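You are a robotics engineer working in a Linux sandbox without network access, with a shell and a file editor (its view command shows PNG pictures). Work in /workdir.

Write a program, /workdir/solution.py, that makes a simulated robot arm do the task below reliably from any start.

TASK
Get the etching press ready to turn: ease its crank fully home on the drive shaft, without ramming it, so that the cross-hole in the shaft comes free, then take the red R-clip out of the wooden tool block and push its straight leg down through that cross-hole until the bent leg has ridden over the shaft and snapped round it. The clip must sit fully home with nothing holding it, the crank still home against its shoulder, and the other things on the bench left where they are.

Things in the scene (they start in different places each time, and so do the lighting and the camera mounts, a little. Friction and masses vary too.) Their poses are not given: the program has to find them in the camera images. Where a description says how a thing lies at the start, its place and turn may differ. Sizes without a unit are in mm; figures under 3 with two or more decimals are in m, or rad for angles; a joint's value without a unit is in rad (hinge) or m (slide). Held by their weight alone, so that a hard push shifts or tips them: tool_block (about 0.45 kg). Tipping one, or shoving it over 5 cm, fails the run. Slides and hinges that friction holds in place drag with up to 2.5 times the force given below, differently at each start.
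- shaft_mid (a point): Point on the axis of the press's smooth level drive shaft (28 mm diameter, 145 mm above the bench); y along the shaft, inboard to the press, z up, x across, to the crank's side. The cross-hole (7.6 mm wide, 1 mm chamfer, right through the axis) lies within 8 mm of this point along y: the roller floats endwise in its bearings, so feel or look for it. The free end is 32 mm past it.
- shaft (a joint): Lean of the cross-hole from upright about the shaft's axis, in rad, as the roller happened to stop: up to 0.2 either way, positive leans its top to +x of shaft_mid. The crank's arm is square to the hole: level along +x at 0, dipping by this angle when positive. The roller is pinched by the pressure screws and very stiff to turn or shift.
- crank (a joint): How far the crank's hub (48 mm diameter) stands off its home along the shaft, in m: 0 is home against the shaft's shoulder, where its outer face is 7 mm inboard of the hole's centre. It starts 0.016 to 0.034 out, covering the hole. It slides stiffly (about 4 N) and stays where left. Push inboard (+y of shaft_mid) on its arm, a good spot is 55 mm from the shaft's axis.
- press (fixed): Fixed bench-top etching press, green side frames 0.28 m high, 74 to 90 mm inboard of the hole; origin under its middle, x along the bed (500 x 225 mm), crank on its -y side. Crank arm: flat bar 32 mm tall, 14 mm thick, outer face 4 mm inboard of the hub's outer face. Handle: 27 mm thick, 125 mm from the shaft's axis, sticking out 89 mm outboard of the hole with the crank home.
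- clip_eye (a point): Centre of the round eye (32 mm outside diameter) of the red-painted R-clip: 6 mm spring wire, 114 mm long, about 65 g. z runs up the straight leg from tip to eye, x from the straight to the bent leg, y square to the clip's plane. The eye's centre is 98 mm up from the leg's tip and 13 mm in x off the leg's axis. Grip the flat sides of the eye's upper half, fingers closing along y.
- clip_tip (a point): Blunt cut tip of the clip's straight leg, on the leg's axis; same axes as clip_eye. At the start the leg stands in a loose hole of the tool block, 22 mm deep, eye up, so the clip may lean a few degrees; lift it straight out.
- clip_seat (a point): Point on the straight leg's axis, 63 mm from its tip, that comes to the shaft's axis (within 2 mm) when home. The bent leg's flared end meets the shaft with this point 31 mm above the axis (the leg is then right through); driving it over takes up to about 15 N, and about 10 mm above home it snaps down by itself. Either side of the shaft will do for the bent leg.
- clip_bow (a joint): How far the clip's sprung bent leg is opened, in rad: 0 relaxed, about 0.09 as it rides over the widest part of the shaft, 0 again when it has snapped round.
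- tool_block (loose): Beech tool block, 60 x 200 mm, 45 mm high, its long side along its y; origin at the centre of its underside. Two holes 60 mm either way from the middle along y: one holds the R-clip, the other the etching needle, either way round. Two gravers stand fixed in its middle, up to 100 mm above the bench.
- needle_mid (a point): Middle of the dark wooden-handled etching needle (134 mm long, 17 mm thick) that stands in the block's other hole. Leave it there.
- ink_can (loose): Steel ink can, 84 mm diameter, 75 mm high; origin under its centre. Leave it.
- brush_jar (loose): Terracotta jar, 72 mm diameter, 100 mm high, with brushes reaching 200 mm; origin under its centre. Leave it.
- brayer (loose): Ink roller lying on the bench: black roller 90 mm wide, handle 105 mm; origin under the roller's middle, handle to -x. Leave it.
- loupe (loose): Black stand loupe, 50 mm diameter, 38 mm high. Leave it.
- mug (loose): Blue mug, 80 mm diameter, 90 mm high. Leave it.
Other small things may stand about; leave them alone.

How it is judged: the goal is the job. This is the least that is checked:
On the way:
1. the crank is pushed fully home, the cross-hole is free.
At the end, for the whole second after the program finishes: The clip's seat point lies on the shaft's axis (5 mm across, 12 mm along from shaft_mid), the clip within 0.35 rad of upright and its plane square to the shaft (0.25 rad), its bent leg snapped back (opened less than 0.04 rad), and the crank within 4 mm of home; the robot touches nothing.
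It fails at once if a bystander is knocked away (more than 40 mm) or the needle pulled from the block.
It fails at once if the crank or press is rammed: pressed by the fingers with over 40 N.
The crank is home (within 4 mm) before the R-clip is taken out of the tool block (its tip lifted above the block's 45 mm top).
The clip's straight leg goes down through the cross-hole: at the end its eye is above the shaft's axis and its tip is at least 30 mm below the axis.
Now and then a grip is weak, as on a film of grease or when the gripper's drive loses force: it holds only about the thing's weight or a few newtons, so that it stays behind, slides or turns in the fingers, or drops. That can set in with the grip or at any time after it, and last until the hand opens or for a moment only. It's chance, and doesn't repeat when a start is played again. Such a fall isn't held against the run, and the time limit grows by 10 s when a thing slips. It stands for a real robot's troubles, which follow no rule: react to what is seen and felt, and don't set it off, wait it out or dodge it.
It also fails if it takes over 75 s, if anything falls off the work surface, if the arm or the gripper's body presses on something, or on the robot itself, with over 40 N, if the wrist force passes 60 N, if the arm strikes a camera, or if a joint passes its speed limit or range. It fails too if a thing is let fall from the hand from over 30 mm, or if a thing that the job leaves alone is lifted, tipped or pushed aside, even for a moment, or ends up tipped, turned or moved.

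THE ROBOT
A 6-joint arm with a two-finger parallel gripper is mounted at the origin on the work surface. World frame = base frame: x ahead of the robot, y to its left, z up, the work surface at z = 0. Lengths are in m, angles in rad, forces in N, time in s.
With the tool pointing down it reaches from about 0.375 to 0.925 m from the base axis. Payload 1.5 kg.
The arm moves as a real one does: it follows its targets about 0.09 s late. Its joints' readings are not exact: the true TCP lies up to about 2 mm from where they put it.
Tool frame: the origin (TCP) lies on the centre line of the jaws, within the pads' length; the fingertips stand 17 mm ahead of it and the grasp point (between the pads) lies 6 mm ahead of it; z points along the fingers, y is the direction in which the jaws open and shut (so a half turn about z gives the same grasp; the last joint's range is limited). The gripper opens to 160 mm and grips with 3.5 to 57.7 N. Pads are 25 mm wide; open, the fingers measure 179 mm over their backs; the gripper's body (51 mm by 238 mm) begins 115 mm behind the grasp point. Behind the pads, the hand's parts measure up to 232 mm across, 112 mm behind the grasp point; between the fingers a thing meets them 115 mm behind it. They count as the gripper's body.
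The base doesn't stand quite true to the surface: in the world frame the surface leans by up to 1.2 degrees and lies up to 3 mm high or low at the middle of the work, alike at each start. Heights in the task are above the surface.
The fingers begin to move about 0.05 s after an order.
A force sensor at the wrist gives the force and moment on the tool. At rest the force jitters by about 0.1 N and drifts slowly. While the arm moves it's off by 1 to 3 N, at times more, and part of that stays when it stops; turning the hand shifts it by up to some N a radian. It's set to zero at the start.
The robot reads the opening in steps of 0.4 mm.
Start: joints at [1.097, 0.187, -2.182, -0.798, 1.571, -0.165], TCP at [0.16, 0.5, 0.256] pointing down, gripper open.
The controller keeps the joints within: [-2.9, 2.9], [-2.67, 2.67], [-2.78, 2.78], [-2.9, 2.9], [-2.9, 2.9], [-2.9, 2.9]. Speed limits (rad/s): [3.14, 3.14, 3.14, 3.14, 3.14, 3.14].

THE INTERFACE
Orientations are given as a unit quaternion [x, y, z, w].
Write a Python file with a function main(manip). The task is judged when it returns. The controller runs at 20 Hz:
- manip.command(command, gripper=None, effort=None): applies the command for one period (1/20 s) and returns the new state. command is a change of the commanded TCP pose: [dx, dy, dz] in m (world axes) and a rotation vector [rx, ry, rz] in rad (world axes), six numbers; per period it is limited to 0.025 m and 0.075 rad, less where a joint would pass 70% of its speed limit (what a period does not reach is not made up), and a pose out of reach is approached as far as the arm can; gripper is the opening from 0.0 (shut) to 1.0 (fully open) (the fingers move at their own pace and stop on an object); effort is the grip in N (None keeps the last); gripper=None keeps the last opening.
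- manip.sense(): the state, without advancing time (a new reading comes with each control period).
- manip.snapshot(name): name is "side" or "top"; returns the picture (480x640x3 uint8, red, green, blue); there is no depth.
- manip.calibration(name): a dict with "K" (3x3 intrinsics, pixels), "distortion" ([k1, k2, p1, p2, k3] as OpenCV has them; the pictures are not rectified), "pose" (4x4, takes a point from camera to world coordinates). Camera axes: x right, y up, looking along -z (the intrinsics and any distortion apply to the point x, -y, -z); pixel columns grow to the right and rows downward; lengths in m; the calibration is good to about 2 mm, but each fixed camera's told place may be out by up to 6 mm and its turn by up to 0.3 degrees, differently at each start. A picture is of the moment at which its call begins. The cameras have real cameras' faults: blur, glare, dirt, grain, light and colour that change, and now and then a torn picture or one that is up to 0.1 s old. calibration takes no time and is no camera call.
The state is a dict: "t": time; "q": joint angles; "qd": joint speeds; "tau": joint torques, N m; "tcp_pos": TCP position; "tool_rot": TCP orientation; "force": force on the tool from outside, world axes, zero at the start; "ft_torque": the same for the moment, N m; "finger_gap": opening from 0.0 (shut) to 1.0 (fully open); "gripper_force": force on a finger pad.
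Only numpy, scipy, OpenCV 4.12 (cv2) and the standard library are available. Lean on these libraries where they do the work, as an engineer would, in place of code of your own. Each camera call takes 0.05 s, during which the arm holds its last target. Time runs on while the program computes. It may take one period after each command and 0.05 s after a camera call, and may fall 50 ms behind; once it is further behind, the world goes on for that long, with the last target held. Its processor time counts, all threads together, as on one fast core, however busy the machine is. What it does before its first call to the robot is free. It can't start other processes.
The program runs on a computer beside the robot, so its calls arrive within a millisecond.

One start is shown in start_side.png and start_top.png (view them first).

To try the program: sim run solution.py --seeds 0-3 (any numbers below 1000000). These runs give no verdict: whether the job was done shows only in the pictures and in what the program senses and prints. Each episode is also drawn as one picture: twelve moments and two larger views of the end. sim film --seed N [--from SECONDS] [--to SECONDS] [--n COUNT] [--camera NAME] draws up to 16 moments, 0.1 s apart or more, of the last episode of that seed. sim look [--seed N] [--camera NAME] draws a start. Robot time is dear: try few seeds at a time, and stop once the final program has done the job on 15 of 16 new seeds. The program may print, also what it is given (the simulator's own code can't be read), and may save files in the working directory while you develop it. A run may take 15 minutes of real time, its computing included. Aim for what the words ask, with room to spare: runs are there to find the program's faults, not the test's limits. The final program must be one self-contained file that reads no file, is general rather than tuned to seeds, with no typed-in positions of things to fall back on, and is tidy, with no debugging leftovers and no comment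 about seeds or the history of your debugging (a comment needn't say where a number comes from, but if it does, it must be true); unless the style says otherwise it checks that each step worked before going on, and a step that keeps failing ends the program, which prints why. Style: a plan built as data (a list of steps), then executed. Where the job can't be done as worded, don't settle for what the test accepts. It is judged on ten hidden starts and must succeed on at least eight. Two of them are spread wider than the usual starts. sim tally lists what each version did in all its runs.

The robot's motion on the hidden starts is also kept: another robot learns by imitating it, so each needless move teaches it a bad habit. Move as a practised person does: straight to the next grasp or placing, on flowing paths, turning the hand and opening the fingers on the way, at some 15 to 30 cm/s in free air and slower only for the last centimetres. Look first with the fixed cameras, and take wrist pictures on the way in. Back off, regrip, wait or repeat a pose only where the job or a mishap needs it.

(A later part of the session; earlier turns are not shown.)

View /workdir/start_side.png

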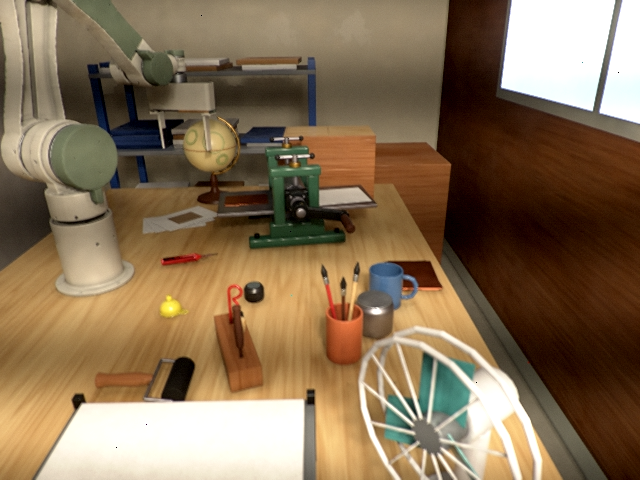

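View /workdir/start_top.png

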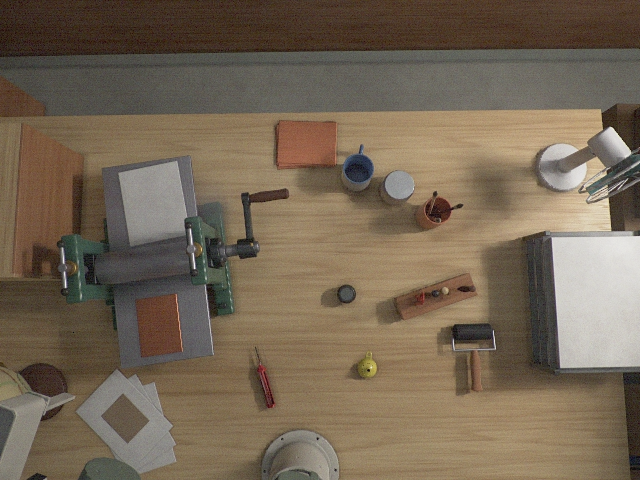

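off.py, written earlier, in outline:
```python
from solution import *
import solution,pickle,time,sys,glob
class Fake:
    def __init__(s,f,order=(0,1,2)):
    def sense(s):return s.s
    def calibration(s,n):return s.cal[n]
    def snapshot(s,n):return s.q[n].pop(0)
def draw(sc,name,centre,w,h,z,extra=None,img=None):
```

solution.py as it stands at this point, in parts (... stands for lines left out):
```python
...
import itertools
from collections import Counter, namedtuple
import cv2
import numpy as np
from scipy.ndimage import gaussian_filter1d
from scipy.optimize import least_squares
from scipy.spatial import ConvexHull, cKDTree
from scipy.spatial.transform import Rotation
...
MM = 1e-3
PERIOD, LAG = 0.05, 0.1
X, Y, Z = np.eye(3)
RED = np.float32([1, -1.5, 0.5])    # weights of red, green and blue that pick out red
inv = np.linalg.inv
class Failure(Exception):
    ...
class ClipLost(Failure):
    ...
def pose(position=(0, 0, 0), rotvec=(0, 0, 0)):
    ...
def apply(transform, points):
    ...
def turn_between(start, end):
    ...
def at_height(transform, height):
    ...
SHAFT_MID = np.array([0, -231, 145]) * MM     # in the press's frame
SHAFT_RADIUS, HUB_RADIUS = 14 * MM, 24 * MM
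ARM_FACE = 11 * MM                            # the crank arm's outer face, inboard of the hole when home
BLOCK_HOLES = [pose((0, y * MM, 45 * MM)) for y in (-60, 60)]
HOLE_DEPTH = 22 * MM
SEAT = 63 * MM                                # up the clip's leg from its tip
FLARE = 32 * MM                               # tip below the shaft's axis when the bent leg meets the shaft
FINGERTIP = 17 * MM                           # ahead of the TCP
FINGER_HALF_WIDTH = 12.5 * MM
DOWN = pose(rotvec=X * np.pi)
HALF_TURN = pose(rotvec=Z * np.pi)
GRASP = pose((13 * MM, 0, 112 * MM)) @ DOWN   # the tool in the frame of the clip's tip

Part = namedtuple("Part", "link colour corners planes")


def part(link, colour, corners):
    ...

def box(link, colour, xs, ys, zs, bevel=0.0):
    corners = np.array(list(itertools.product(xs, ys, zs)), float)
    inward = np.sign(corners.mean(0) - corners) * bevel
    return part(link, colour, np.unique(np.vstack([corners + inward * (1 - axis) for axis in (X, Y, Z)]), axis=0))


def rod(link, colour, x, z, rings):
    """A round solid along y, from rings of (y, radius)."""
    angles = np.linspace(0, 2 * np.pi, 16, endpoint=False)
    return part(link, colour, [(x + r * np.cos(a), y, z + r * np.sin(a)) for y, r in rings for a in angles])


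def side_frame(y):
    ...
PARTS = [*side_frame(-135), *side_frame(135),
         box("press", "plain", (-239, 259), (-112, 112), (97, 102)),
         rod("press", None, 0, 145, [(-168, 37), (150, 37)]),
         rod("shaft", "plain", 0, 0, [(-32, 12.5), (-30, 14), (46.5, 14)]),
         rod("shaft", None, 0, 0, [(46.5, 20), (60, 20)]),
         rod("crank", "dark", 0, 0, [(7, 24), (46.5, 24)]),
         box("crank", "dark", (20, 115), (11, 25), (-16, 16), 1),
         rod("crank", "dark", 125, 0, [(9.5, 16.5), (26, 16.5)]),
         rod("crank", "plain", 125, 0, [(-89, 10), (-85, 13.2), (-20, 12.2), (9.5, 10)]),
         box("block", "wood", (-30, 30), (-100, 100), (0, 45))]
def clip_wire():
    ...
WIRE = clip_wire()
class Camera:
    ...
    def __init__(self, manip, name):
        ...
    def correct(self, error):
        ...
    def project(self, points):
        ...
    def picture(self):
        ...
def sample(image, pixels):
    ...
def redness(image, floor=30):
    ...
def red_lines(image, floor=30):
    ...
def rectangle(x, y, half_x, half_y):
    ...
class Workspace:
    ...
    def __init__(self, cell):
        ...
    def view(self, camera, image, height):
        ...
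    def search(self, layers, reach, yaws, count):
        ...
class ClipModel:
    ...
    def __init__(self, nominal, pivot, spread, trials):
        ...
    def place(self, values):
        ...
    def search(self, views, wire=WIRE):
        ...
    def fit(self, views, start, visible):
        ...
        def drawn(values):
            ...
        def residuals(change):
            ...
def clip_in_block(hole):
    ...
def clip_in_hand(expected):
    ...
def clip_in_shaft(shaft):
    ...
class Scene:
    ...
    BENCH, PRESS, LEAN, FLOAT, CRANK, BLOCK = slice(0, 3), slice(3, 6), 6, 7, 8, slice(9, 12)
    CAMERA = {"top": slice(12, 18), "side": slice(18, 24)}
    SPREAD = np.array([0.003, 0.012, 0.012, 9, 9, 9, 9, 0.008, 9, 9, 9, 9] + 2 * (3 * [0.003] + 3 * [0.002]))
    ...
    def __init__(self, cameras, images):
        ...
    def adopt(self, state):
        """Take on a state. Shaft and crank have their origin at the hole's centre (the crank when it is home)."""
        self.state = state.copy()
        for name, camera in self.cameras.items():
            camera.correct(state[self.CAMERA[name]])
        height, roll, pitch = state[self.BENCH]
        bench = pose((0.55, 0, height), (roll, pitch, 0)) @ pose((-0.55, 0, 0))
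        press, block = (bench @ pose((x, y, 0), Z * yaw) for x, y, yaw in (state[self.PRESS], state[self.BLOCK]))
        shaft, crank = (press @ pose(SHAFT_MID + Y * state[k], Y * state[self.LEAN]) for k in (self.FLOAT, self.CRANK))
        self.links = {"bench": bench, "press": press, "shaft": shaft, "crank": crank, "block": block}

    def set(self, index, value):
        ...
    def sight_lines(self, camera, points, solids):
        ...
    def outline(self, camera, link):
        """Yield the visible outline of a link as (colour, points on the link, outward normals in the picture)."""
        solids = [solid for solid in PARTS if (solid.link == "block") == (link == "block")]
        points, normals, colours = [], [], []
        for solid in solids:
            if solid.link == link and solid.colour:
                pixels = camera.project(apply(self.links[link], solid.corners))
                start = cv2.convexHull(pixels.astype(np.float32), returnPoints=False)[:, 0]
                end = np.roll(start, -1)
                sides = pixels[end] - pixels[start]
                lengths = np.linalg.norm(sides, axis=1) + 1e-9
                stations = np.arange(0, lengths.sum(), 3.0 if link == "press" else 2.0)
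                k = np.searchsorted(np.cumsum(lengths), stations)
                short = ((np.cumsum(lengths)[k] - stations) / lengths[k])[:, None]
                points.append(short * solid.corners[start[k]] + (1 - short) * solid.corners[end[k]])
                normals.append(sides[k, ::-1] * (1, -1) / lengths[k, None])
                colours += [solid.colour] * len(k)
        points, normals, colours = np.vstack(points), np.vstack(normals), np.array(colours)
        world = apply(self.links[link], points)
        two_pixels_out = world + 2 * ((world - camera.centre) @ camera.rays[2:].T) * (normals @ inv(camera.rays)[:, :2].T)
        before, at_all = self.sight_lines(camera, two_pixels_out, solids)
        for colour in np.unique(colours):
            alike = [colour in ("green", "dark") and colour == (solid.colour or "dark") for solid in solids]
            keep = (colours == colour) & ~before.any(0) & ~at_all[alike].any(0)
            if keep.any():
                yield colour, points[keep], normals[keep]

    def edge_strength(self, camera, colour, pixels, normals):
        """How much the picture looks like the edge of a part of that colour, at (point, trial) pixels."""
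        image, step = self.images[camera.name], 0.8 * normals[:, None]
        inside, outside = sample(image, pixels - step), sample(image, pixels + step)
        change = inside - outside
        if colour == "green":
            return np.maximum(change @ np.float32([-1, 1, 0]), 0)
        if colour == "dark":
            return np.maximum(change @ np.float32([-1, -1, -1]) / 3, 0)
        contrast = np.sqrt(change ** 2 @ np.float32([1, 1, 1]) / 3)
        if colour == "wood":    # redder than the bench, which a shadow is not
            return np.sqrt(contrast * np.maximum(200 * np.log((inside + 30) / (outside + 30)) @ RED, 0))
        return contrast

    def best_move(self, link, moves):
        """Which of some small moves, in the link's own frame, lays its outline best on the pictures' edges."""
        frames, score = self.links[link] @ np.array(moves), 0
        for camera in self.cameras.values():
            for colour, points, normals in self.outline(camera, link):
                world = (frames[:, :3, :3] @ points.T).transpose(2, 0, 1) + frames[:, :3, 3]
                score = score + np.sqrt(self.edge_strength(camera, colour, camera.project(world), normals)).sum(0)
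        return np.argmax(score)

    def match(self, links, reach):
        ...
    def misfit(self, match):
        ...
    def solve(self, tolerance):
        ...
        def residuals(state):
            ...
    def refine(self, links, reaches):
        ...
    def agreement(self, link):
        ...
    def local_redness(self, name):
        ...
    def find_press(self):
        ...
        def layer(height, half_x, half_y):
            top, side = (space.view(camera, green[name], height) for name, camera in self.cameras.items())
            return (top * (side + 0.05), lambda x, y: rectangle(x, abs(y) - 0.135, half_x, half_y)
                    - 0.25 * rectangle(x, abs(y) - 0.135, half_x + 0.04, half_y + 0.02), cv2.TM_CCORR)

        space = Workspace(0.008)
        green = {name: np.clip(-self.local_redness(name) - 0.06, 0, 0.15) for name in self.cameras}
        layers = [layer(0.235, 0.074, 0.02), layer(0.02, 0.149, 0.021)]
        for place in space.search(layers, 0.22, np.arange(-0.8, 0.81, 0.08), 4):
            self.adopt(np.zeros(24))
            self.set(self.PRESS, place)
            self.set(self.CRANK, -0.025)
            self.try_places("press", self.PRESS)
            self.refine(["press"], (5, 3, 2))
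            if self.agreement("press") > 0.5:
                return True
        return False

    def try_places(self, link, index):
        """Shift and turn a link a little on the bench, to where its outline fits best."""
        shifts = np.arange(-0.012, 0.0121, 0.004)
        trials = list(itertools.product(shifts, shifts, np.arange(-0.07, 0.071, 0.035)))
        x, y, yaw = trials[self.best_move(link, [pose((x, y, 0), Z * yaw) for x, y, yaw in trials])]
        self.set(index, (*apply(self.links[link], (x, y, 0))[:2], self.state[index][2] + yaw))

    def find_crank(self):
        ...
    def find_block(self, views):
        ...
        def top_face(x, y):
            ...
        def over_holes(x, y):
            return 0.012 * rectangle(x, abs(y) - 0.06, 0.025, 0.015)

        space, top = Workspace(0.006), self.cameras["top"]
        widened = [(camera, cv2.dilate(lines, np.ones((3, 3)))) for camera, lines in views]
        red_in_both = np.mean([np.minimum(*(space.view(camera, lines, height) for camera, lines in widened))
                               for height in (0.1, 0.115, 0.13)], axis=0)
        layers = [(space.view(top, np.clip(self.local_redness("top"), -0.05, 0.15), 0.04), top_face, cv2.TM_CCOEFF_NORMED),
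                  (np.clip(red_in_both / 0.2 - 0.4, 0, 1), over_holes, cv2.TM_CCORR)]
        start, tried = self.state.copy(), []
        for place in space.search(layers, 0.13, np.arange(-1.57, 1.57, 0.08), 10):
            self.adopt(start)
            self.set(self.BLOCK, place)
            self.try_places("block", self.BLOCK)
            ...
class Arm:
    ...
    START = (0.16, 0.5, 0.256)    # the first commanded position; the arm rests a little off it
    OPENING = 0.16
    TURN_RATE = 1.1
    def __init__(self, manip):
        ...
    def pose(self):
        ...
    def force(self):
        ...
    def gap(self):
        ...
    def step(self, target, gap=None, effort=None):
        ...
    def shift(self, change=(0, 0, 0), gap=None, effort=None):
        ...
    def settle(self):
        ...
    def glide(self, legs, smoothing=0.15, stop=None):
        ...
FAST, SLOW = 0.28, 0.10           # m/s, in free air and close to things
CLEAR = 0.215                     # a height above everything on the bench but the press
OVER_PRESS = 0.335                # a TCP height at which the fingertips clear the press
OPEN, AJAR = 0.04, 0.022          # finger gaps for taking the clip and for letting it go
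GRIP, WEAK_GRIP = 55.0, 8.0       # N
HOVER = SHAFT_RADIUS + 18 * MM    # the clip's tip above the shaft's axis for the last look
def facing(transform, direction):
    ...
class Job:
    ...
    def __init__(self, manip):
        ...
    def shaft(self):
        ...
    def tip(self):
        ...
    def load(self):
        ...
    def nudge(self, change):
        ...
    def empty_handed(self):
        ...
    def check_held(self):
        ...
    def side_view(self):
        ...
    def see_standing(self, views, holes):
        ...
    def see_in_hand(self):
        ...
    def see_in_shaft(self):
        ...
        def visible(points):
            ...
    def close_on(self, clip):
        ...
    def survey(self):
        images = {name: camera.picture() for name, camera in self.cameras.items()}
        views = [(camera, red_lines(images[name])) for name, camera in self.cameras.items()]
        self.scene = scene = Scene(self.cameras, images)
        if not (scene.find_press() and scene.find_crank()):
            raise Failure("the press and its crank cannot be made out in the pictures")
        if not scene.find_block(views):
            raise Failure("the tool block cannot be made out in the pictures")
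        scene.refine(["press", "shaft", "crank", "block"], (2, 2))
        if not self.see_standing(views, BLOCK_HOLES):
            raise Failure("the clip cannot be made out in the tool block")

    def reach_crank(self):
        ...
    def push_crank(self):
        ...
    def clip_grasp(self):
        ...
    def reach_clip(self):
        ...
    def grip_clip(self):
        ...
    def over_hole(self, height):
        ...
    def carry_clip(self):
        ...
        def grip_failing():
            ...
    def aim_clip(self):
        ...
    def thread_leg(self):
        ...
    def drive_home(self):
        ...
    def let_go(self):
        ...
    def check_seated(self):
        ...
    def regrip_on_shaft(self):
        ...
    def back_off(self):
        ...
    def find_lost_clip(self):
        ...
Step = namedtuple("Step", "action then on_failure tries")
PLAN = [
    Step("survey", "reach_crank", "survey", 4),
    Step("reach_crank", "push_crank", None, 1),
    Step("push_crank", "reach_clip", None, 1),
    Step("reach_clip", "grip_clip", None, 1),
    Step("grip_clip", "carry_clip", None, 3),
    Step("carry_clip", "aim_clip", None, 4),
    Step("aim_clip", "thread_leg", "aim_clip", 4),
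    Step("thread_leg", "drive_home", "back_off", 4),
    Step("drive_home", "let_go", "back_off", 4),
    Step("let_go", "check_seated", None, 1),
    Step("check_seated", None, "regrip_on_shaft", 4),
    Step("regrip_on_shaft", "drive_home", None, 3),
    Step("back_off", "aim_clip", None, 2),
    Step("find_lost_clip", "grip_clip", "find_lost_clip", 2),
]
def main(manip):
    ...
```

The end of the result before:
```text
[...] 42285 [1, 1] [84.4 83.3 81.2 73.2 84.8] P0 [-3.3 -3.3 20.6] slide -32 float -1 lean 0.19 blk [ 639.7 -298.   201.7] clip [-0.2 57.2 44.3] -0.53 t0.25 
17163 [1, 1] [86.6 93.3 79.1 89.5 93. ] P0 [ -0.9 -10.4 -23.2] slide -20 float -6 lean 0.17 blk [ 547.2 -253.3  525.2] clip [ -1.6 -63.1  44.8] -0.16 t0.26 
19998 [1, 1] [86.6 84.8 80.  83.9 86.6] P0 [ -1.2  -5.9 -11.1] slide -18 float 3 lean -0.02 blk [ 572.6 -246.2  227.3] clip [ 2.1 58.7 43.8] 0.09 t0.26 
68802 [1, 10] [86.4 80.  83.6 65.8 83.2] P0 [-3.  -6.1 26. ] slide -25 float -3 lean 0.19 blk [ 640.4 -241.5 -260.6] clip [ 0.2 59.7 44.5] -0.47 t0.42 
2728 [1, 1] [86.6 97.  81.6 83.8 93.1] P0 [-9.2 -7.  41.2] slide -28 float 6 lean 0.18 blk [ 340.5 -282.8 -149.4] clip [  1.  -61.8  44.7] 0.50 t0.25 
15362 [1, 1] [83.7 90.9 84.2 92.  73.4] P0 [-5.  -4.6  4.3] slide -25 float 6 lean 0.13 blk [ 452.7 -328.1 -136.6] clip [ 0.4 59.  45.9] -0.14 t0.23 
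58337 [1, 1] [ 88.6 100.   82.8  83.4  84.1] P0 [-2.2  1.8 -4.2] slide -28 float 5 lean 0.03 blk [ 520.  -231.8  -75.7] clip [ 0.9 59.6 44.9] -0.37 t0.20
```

```bash
cd /workdir; python3 - <<'E'
from off import *
T=[]
for k in (31,45,11,65):
    j=Job(Fake(f'data/s{k}.pkl'))
    try:j.survey()
    except Failure as e:print(e)
    sc=j.scene;print(sc.state*1e3)
    for n,w in(('top',4),('side',4)):T.append(draw(sc,n,apply(sc.links['press'],[0.02,-.17,.14]) if k in(31,45) else apply(sc.links['block'],[0,0,.04]),60 if k not in(31,45) else 60,60,4))
sheet(T,4,'pics/a.png')
E
```

View /workdir/pics/a.png

```text
the press and its crank cannot be made out in the pictures
[  -0.2   -6.   -12.4  476.6  233.8 -166.   353.3    7.3  -11.5    0.     0.     0.     0.5    0.6    0.6   -0.4    0.6   -0.3    0.5   -1.     0.2    1.1    0.3    0.3]
[  -0.9   -7.5   -3.4  641.3  314.  -187.6   61.6    6.3  -24.   472.4 -239.5  -84.6   -1.6    2.8   -2.4   -1.    -0.4    0.8    3.1    1.7   -1.1   -0.3    0.6    0.2]
[  -0.4   -3.5   -9.6  478.5  355.4   83.3 -184.8   -2.   -22.   427.3 -393.1 -681.5    0.5   -2.1   -1.5    1.5   -0.9   -0.9   -1.8    1.1    1.1   -1.4   -0.3    1.2]
[  -1.6   -5.1   -8.2  466.5  197.6  -88.9   27.    -2.4  -35.7  490.1 -299.9 -175.2    0.4    2.     0.8   -0.8    0.4   -1.     1.9   -2.5   -0.7    1.8    1.6    0.8]
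```

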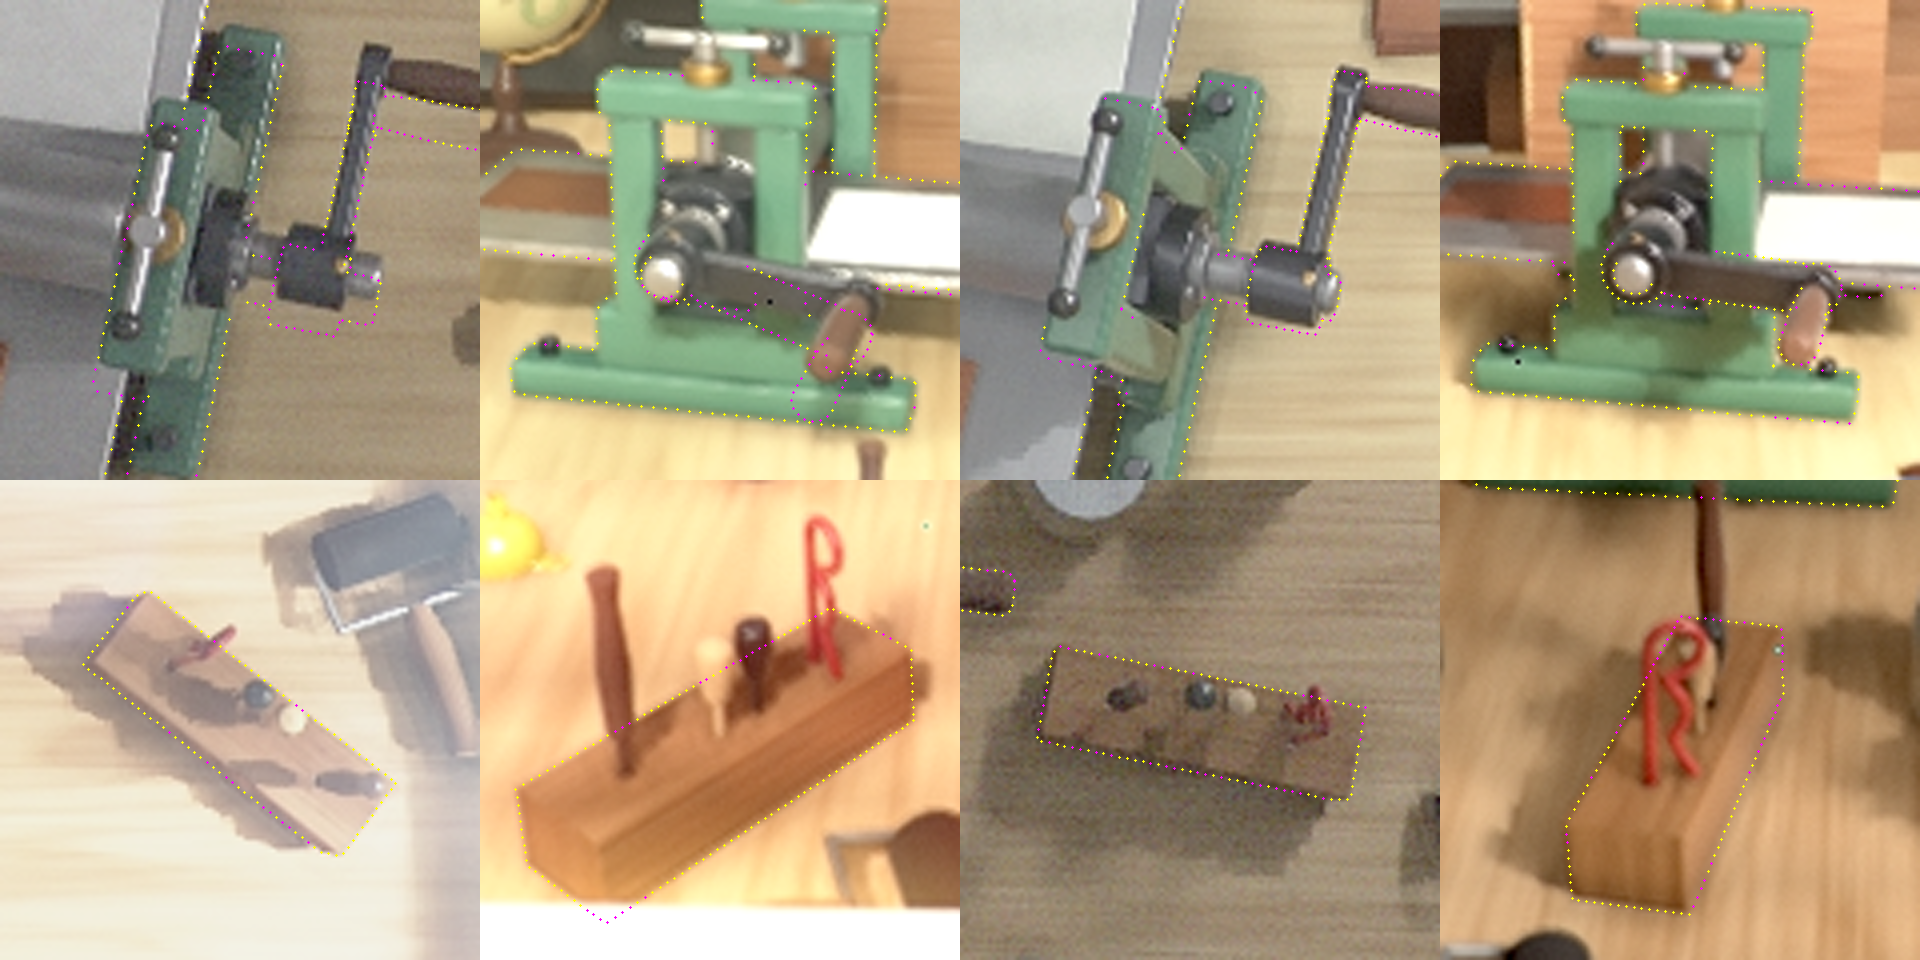

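```bash
cd /workdir; python3 - <<'E'
s=open('solution.py').read()
s=s.replace('''    def best_move(self, link, moves):
        """Which of some small moves, in the link's own frame, lays its outline best on the pictures' edges."""
        frames, score = self.links[link] @ np.array(moves), 0
        for camera in self.cameras.values():
''','''    def best_move(self, link, moves, names=("top", "side")):
        """Which of some small moves, in the link's own frame, lays its outline best on the pictures' edges."""
        frames, score = self.links[link] @ np.array(moves), 0
        for camera in map(self.cameras.get, names):
''')
s=s.replace('''            self.try_places("press", self.PRESS)
            self.refine(["press"], (5, 3, 2))
''','''            self.try_places("press", self.PRESS, ["top"])
            self.align_side_camera()
            self.refine(["press"], (4, 3))
            self.refine(["press", "robot"], (5, 2.5))
''')
s=s.replace('''    def try_places(self, link, index):''','''    def align_side_camera(self):
        """The cameras can disagree by several pixels: shift the side one until it sees the press where the top one does."""
        steps = np.arange(-0.021, 0.0211, 0.003)
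        shifts = np.array(list(itertools.product(steps, steps, [0])))
        to_press = self.links["press"][:3, :3].T @ self.cameras["side"].told[:3, :3]
        best = self.best_move("press", [pose(to_press @ shift) for shift in shifts], ["side"])
        self.set(self.CAMERA["side"], np.r_[-shifts[best], 0, 0, 0])

    def try_places(self, link, index, names):''')
s=s.replace("for x, y, yaw in trials])]","for x, y, yaw in trials], names)]").replace('self.try_places("block", self.BLOCK)','self.try_places("block", self.BLOCK, ["top", "side"])')
s=s.replace('shifts = np.arange(-0.012, 0.0121, 0.004)','shifts = np.arange(-0.016, 0.0161, 0.004)')
s=s.replace('self.links = {"bench"','self.links = {"robot": ROBOT_BASE, "bench"').replace('''"bench": bench, "press": press, "shaft"''','''"bench": bench, "press": press,
                      "shaft"''')
s=s.replace('''solids = [solid for solid in PARTS if (solid.link == "block") == (link == "block")]''','''solids = [solid for solid in PARTS if solid.link == link or {solid.link, link} <= {"press", "shaft", "crank"}]''')
s=s.replace('''(0, 45))]
''','''(0, 45)),
         rod("robot", "plain", 0, 0, [(0, 104), (12, 104)], 48),
         rod("robot", "plain", 0, 0, [(12, 80), (170, 80)], 48),
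         rod("robot", None, 0, 0, [(170, 80), (400, 90)])]
''')
s=s.replace('''def rod(link, colour, x, z, rings):''','''def rod(link, colour, x, z, rings, sides=16):''').replace("np.linspace(0, 2 * np.pi, 16, endpoint","np.linspace(0, 2 * np.pi, sides, endpoint")
s=s.replace("HALF_TURN = pose","ROBOT_BASE = pose(rotvec=X * np.pi / 2)       # its y axis is upright\nHALF_TURN = pose")
open('solution.py','w').write(s)
E
python3 - <<'E'
import os;os.chdir('/workdir')
from off import *
T=[]
for k in (31,45,5,2):
    j=Job(Fake(f'data/s{k}.pkl'))
    try:j.survey()
    except Failure as e:print(e)
    sc=j.scene;print(sc.state*1e3)
    for n in('top','side'):T.append(draw(sc,n,np.array([0,0,.07]),60,60,4))
sheet(T,4,'pics/a.png')
E
```

View /workdir/pics/a.png

```text
[  -1.7   -4.9  -13.6  489.7  229.4 -166.4  129.4    8.2  -12.8  587.1 -331.   -17.2    2.2    2.     0.1   -0.6    1.2   -0.1    8.3    0.6   -2.     0.     3.7   -0.6]
[  -0.4   -6.1  -15.7  652.9  315.1 -193.2   93.4    6.8  -22.3  478.5 -236.7  -81.5   -3.    -1.1   -0.9    0.    -1.7   -0.5    6.8    0.9   -1.9   -0.1    4.5    0.3]
[  -4.    -2.7  -13.7  496.4  379.7    0.3 -101.     0.1  -17.3  569.4 -216.7  410.9    0.5   -1.9   -2.4    1.4   -1.6   -0.5    4.2    1.5   -2.5   -2.     2.3   -0.2]
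[  -0.5   -3.   -16.5  601.6  350.7  118.2  190.7   -1.9  -29.2  486.4 -343.4 -187.7   -1.2    0.1    0.1    0.1   -0.7   -0.4    2.6   -0.4   -1.8    0.1    1.4    0.7]
```

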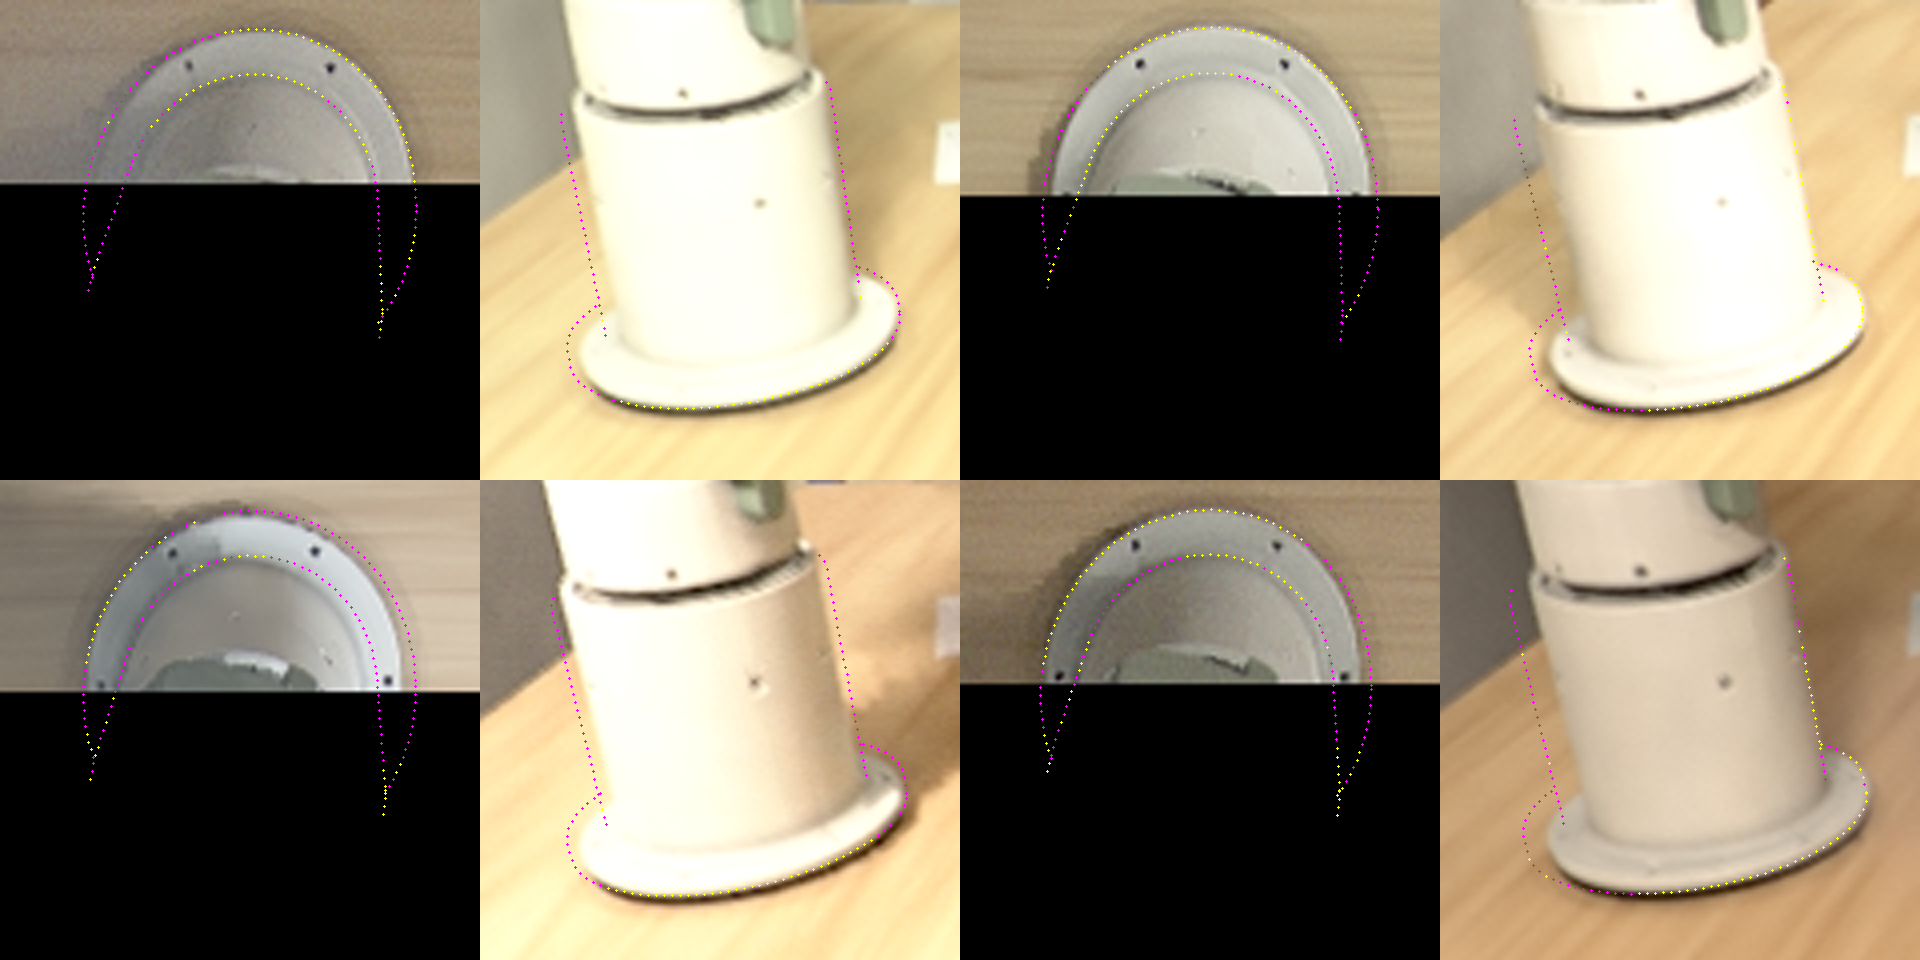

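```bash
cd /workdir; python3 - <<'E'
s=open('solution.py').read()
s=s.replace('''rod("robot", "plain", 0, 0, [(0, 104), (12, 104)], 48),
         rod("robot", "plain", 0, 0, [(12, 80), (170, 80)], 48),
         rod("robot", None, 0, 0, [(170, 80), (400, 90)])]''','''rod("robot", "white", 0, 0, [(2, 98.5), (12, 98.5)], 48),
         rod("robot", "white", 0, 0, [(12, 73), (160, 73)], 48)]''')
s=s.replace('colour in ("green", "dark") and','colour not in ("plain", "wood") and')
s=s.replace('''        if colour == "dark":
''','''        if colour == "white":
            return np.maximum(change[..., 2], 0)
        if colour == "dark":
''')
s=s.replace('''        for colour in np.unique(colours):''','''        in_picture = (abs(camera.project(world) - (319.5, 239.5)) < (314, 234)).all(1)
        for colour in np.unique(colours):''').replace("keep = (colours == colour) & ~before","keep = (colours == colour) & in_picture & ~before")
s=s.replace('scene.refine(["press", "shaft", "crank", "block"], (2, 2))','scene.refine(list({solid.link for solid in PARTS}), (2, 2))').replace('scene.refine(list({solid.link for solid in PARTS}), (2, 2))','scene.refine(["robot", "press", "shaft", "crank", "block"], (2, 2))')
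open('solution.py','w').write(s)
E
cat > t7.py <<'E'
from off import *
ks=list(range(12))+list(range(28,46))
for fr,cr,z0,z1 in ((98.5,73,2,12),(97.5,73,2,12),(99.5,73,2,12),(98.5,72,2,12),(98.5,74,2,12),(98.5,73,0,12),(98.5,73,4,12),(98.5,73,2,15),(98.5,73,2,9)):
    PARTS[-2:]=[rod("robot","white",0,0,[(z0,fr),(z1,fr)],48),rod("robot","white",0,0,[(z1,cr),(160,cr)],48)]
    A=[];E=[];R={}
    for k in ks:
        j=Job(Fake(f'data/s{k}.pkl'));j.survey();sc=j.scene;A.append(sc.agreement('robot'));E.append(sc.state[12:]*1e3)
        for m in sc.matches:
            if m.link=='robot':
                r=sc.misfit(m);col=np.hypot(m.points[:,0],m.points[:,2])<.085
                for n,mm in(('col',col),('fl',~col)):R.setdefault(m.camera.name+n,[]).extend(r[mm&(m.weights>.5)])
    print(fr,cr,z0,z1,'%.3f %.2f'%(np.mean(A),np.min(A)),{k:round(float(np.median(v)),2) for k,v in R.items() if len(v)},np.mean(E,0),np.std(E,0))
E
export OPENBLAS_NUM_THREADS=1; python3 t7.py
```

```text
Traceback (most recent call last):
  File "/workdir/t7.py", line 7, in <module>
    j=Job(Fake(f'data/s{k}.pkl'));j.survey();sc=j.scene;A.append(sc.agreement('robot'));E.append(sc.state[12:]*1e3)
                                  ~~~~~~~~^^
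  File "/workdir/solution.py", line 674, in survey
    raise Failure("the clip cannot be made out in the tool block")
solution.Failure: the clip cannot be made out in the tool block
```

```bash
cd /workdir; sed -i 's/j.survey();sc=j.scene;A/\n        try:j.survey()\n        except Failure as e:print(k,e);continue\n        sc=j.scene;A/' t7.py; export OPENBLAS_NUM_THREADS=1; python3 t7.py; wc -l solution.py
```

```text
11 the clip cannot be made out in the tool block
98.5 73 2 12 0.785 0.70 {'topfl': -0.02, 'sidecol': 0.16, 'sidefl': 0.0} [ 0.2 -0.3 -1.8  0.1 -0.4  0.   1.1 -1.  -2.   0.  -0.3  1. ] [2.2 2.3 2.3 1.2 1.2 1.3 1.9 2.1 1.6 1.4 1.7 1. ]
97.5 73 2 12 0.787 0.71 {'topfl': -0.12, 'sidecol': 0.19, 'sidefl': -0.09} [-0.1 -0.1 -2.1 -0.2 -0.5 -0.1  0.2 -1.1 -0.5  0.1 -0.2  1.1] [2.1 2.4 2.3 1.2 1.2 1.3 1.8 2.1 1.8 1.4 1.7 0.9]
99.5 73 2 12 0.762 0.68 {'topfl': 0.09, 'sidecol': 0.14, 'sidefl': 0.13} [ 0.4 -0.8 -1.5  0.6 -0.4  0.2  1.9 -0.8 -3.2 -0.  -0.3  0.9] [2.1 2.4 2.3 1.3 1.2 1.3 1.8 2.1 1.7 1.4 1.7 0.9]
11 the clip cannot be made out in the tool block
98.5 72 2 12 0.788 0.69 {'topfl': -0.02, 'sidecol': -0.11, 'sidefl': 0.01} [ 0.2 -0.2 -1.7  0.1 -0.4  0.   1.  -1.  -1.6  0.  -0.3  1.1] [2.1 2.3 2.3 1.2 1.2 1.3 1.8 2.1 1.8 1.4 1.7 1. ]
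11 the clip cannot be made out in the tool block
98.5 74 2 12 0.761 0.68 {'topfl': -0.02, 'sidecol': 0.49, 'sidefl': 0.0} [ 0.3 -0.3 -1.9  0.1 -0.4  0.1  1.2 -1.  -2.4  0.1 -0.4  1. ] [2.2 2.3 2.3 1.2 1.2 1.3 1.8 2.1 1.5 1.4 1.7 1. ]
11 the clip cannot be made out in the tool block
98.5 73 0 12 0.767 0.67 {'topfl': -0.03, 'sidecol': 0.15, 'sidefl': 0.1} [ 0.2 -0.3 -0.9  0.2 -0.3  0.1  1.2  0.  -2.1 -0.1 -0.1  0.4] [2.1 2.3 2.3 1.2 1.2 1.3 1.9 2.1 1.6 1.4 1.7 0.9]
98.5 73 4 12 0.782 0.68 {'topfl': -0.01, 'sidecol': 0.17, 'sidefl': -0.14} [ 0.2 -0.4 -2.7  0.1 -0.5 -0.   0.8 -1.9 -1.6  0.1 -0.4  1.5] [2.1 2.4 2.2 1.2 1.2 1.3 1.8 2.1 1.8 1.4 1.7 1. ]
11 the clip cannot be made out in the tool block
98.5 73 2 15 0.748 0.65 {'topfl': -0.02, 'sidecol': 0.16, 'sidefl': 0.09} [ 0.2 -0.4 -2.   0.1 -0.4  0.1  1.2 -0.9 -2.2  0.2 -0.3  1. ] [2.2 2.3 2.3 1.2 1.2 1.3 1.9 2.1 1.6 1.4 1.7 0.9]
11 the clip cannot be made out in the tool block
98.5 73 2 9 0.772 0.67 {'topfl': -0.02, 'sidecol': 0.18, 'sidefl': -0.15} [ 0.2 -0.2 -1.6  0.2 -0.4 -0.   0.8 -1.  -1.6 -0.1 -0.2  0.8] [2.2 2.3 2.3 1.2 1.2 1.3 1.8 2.1 1.7 1.4 1.7 0.9]
880 solution.py
```

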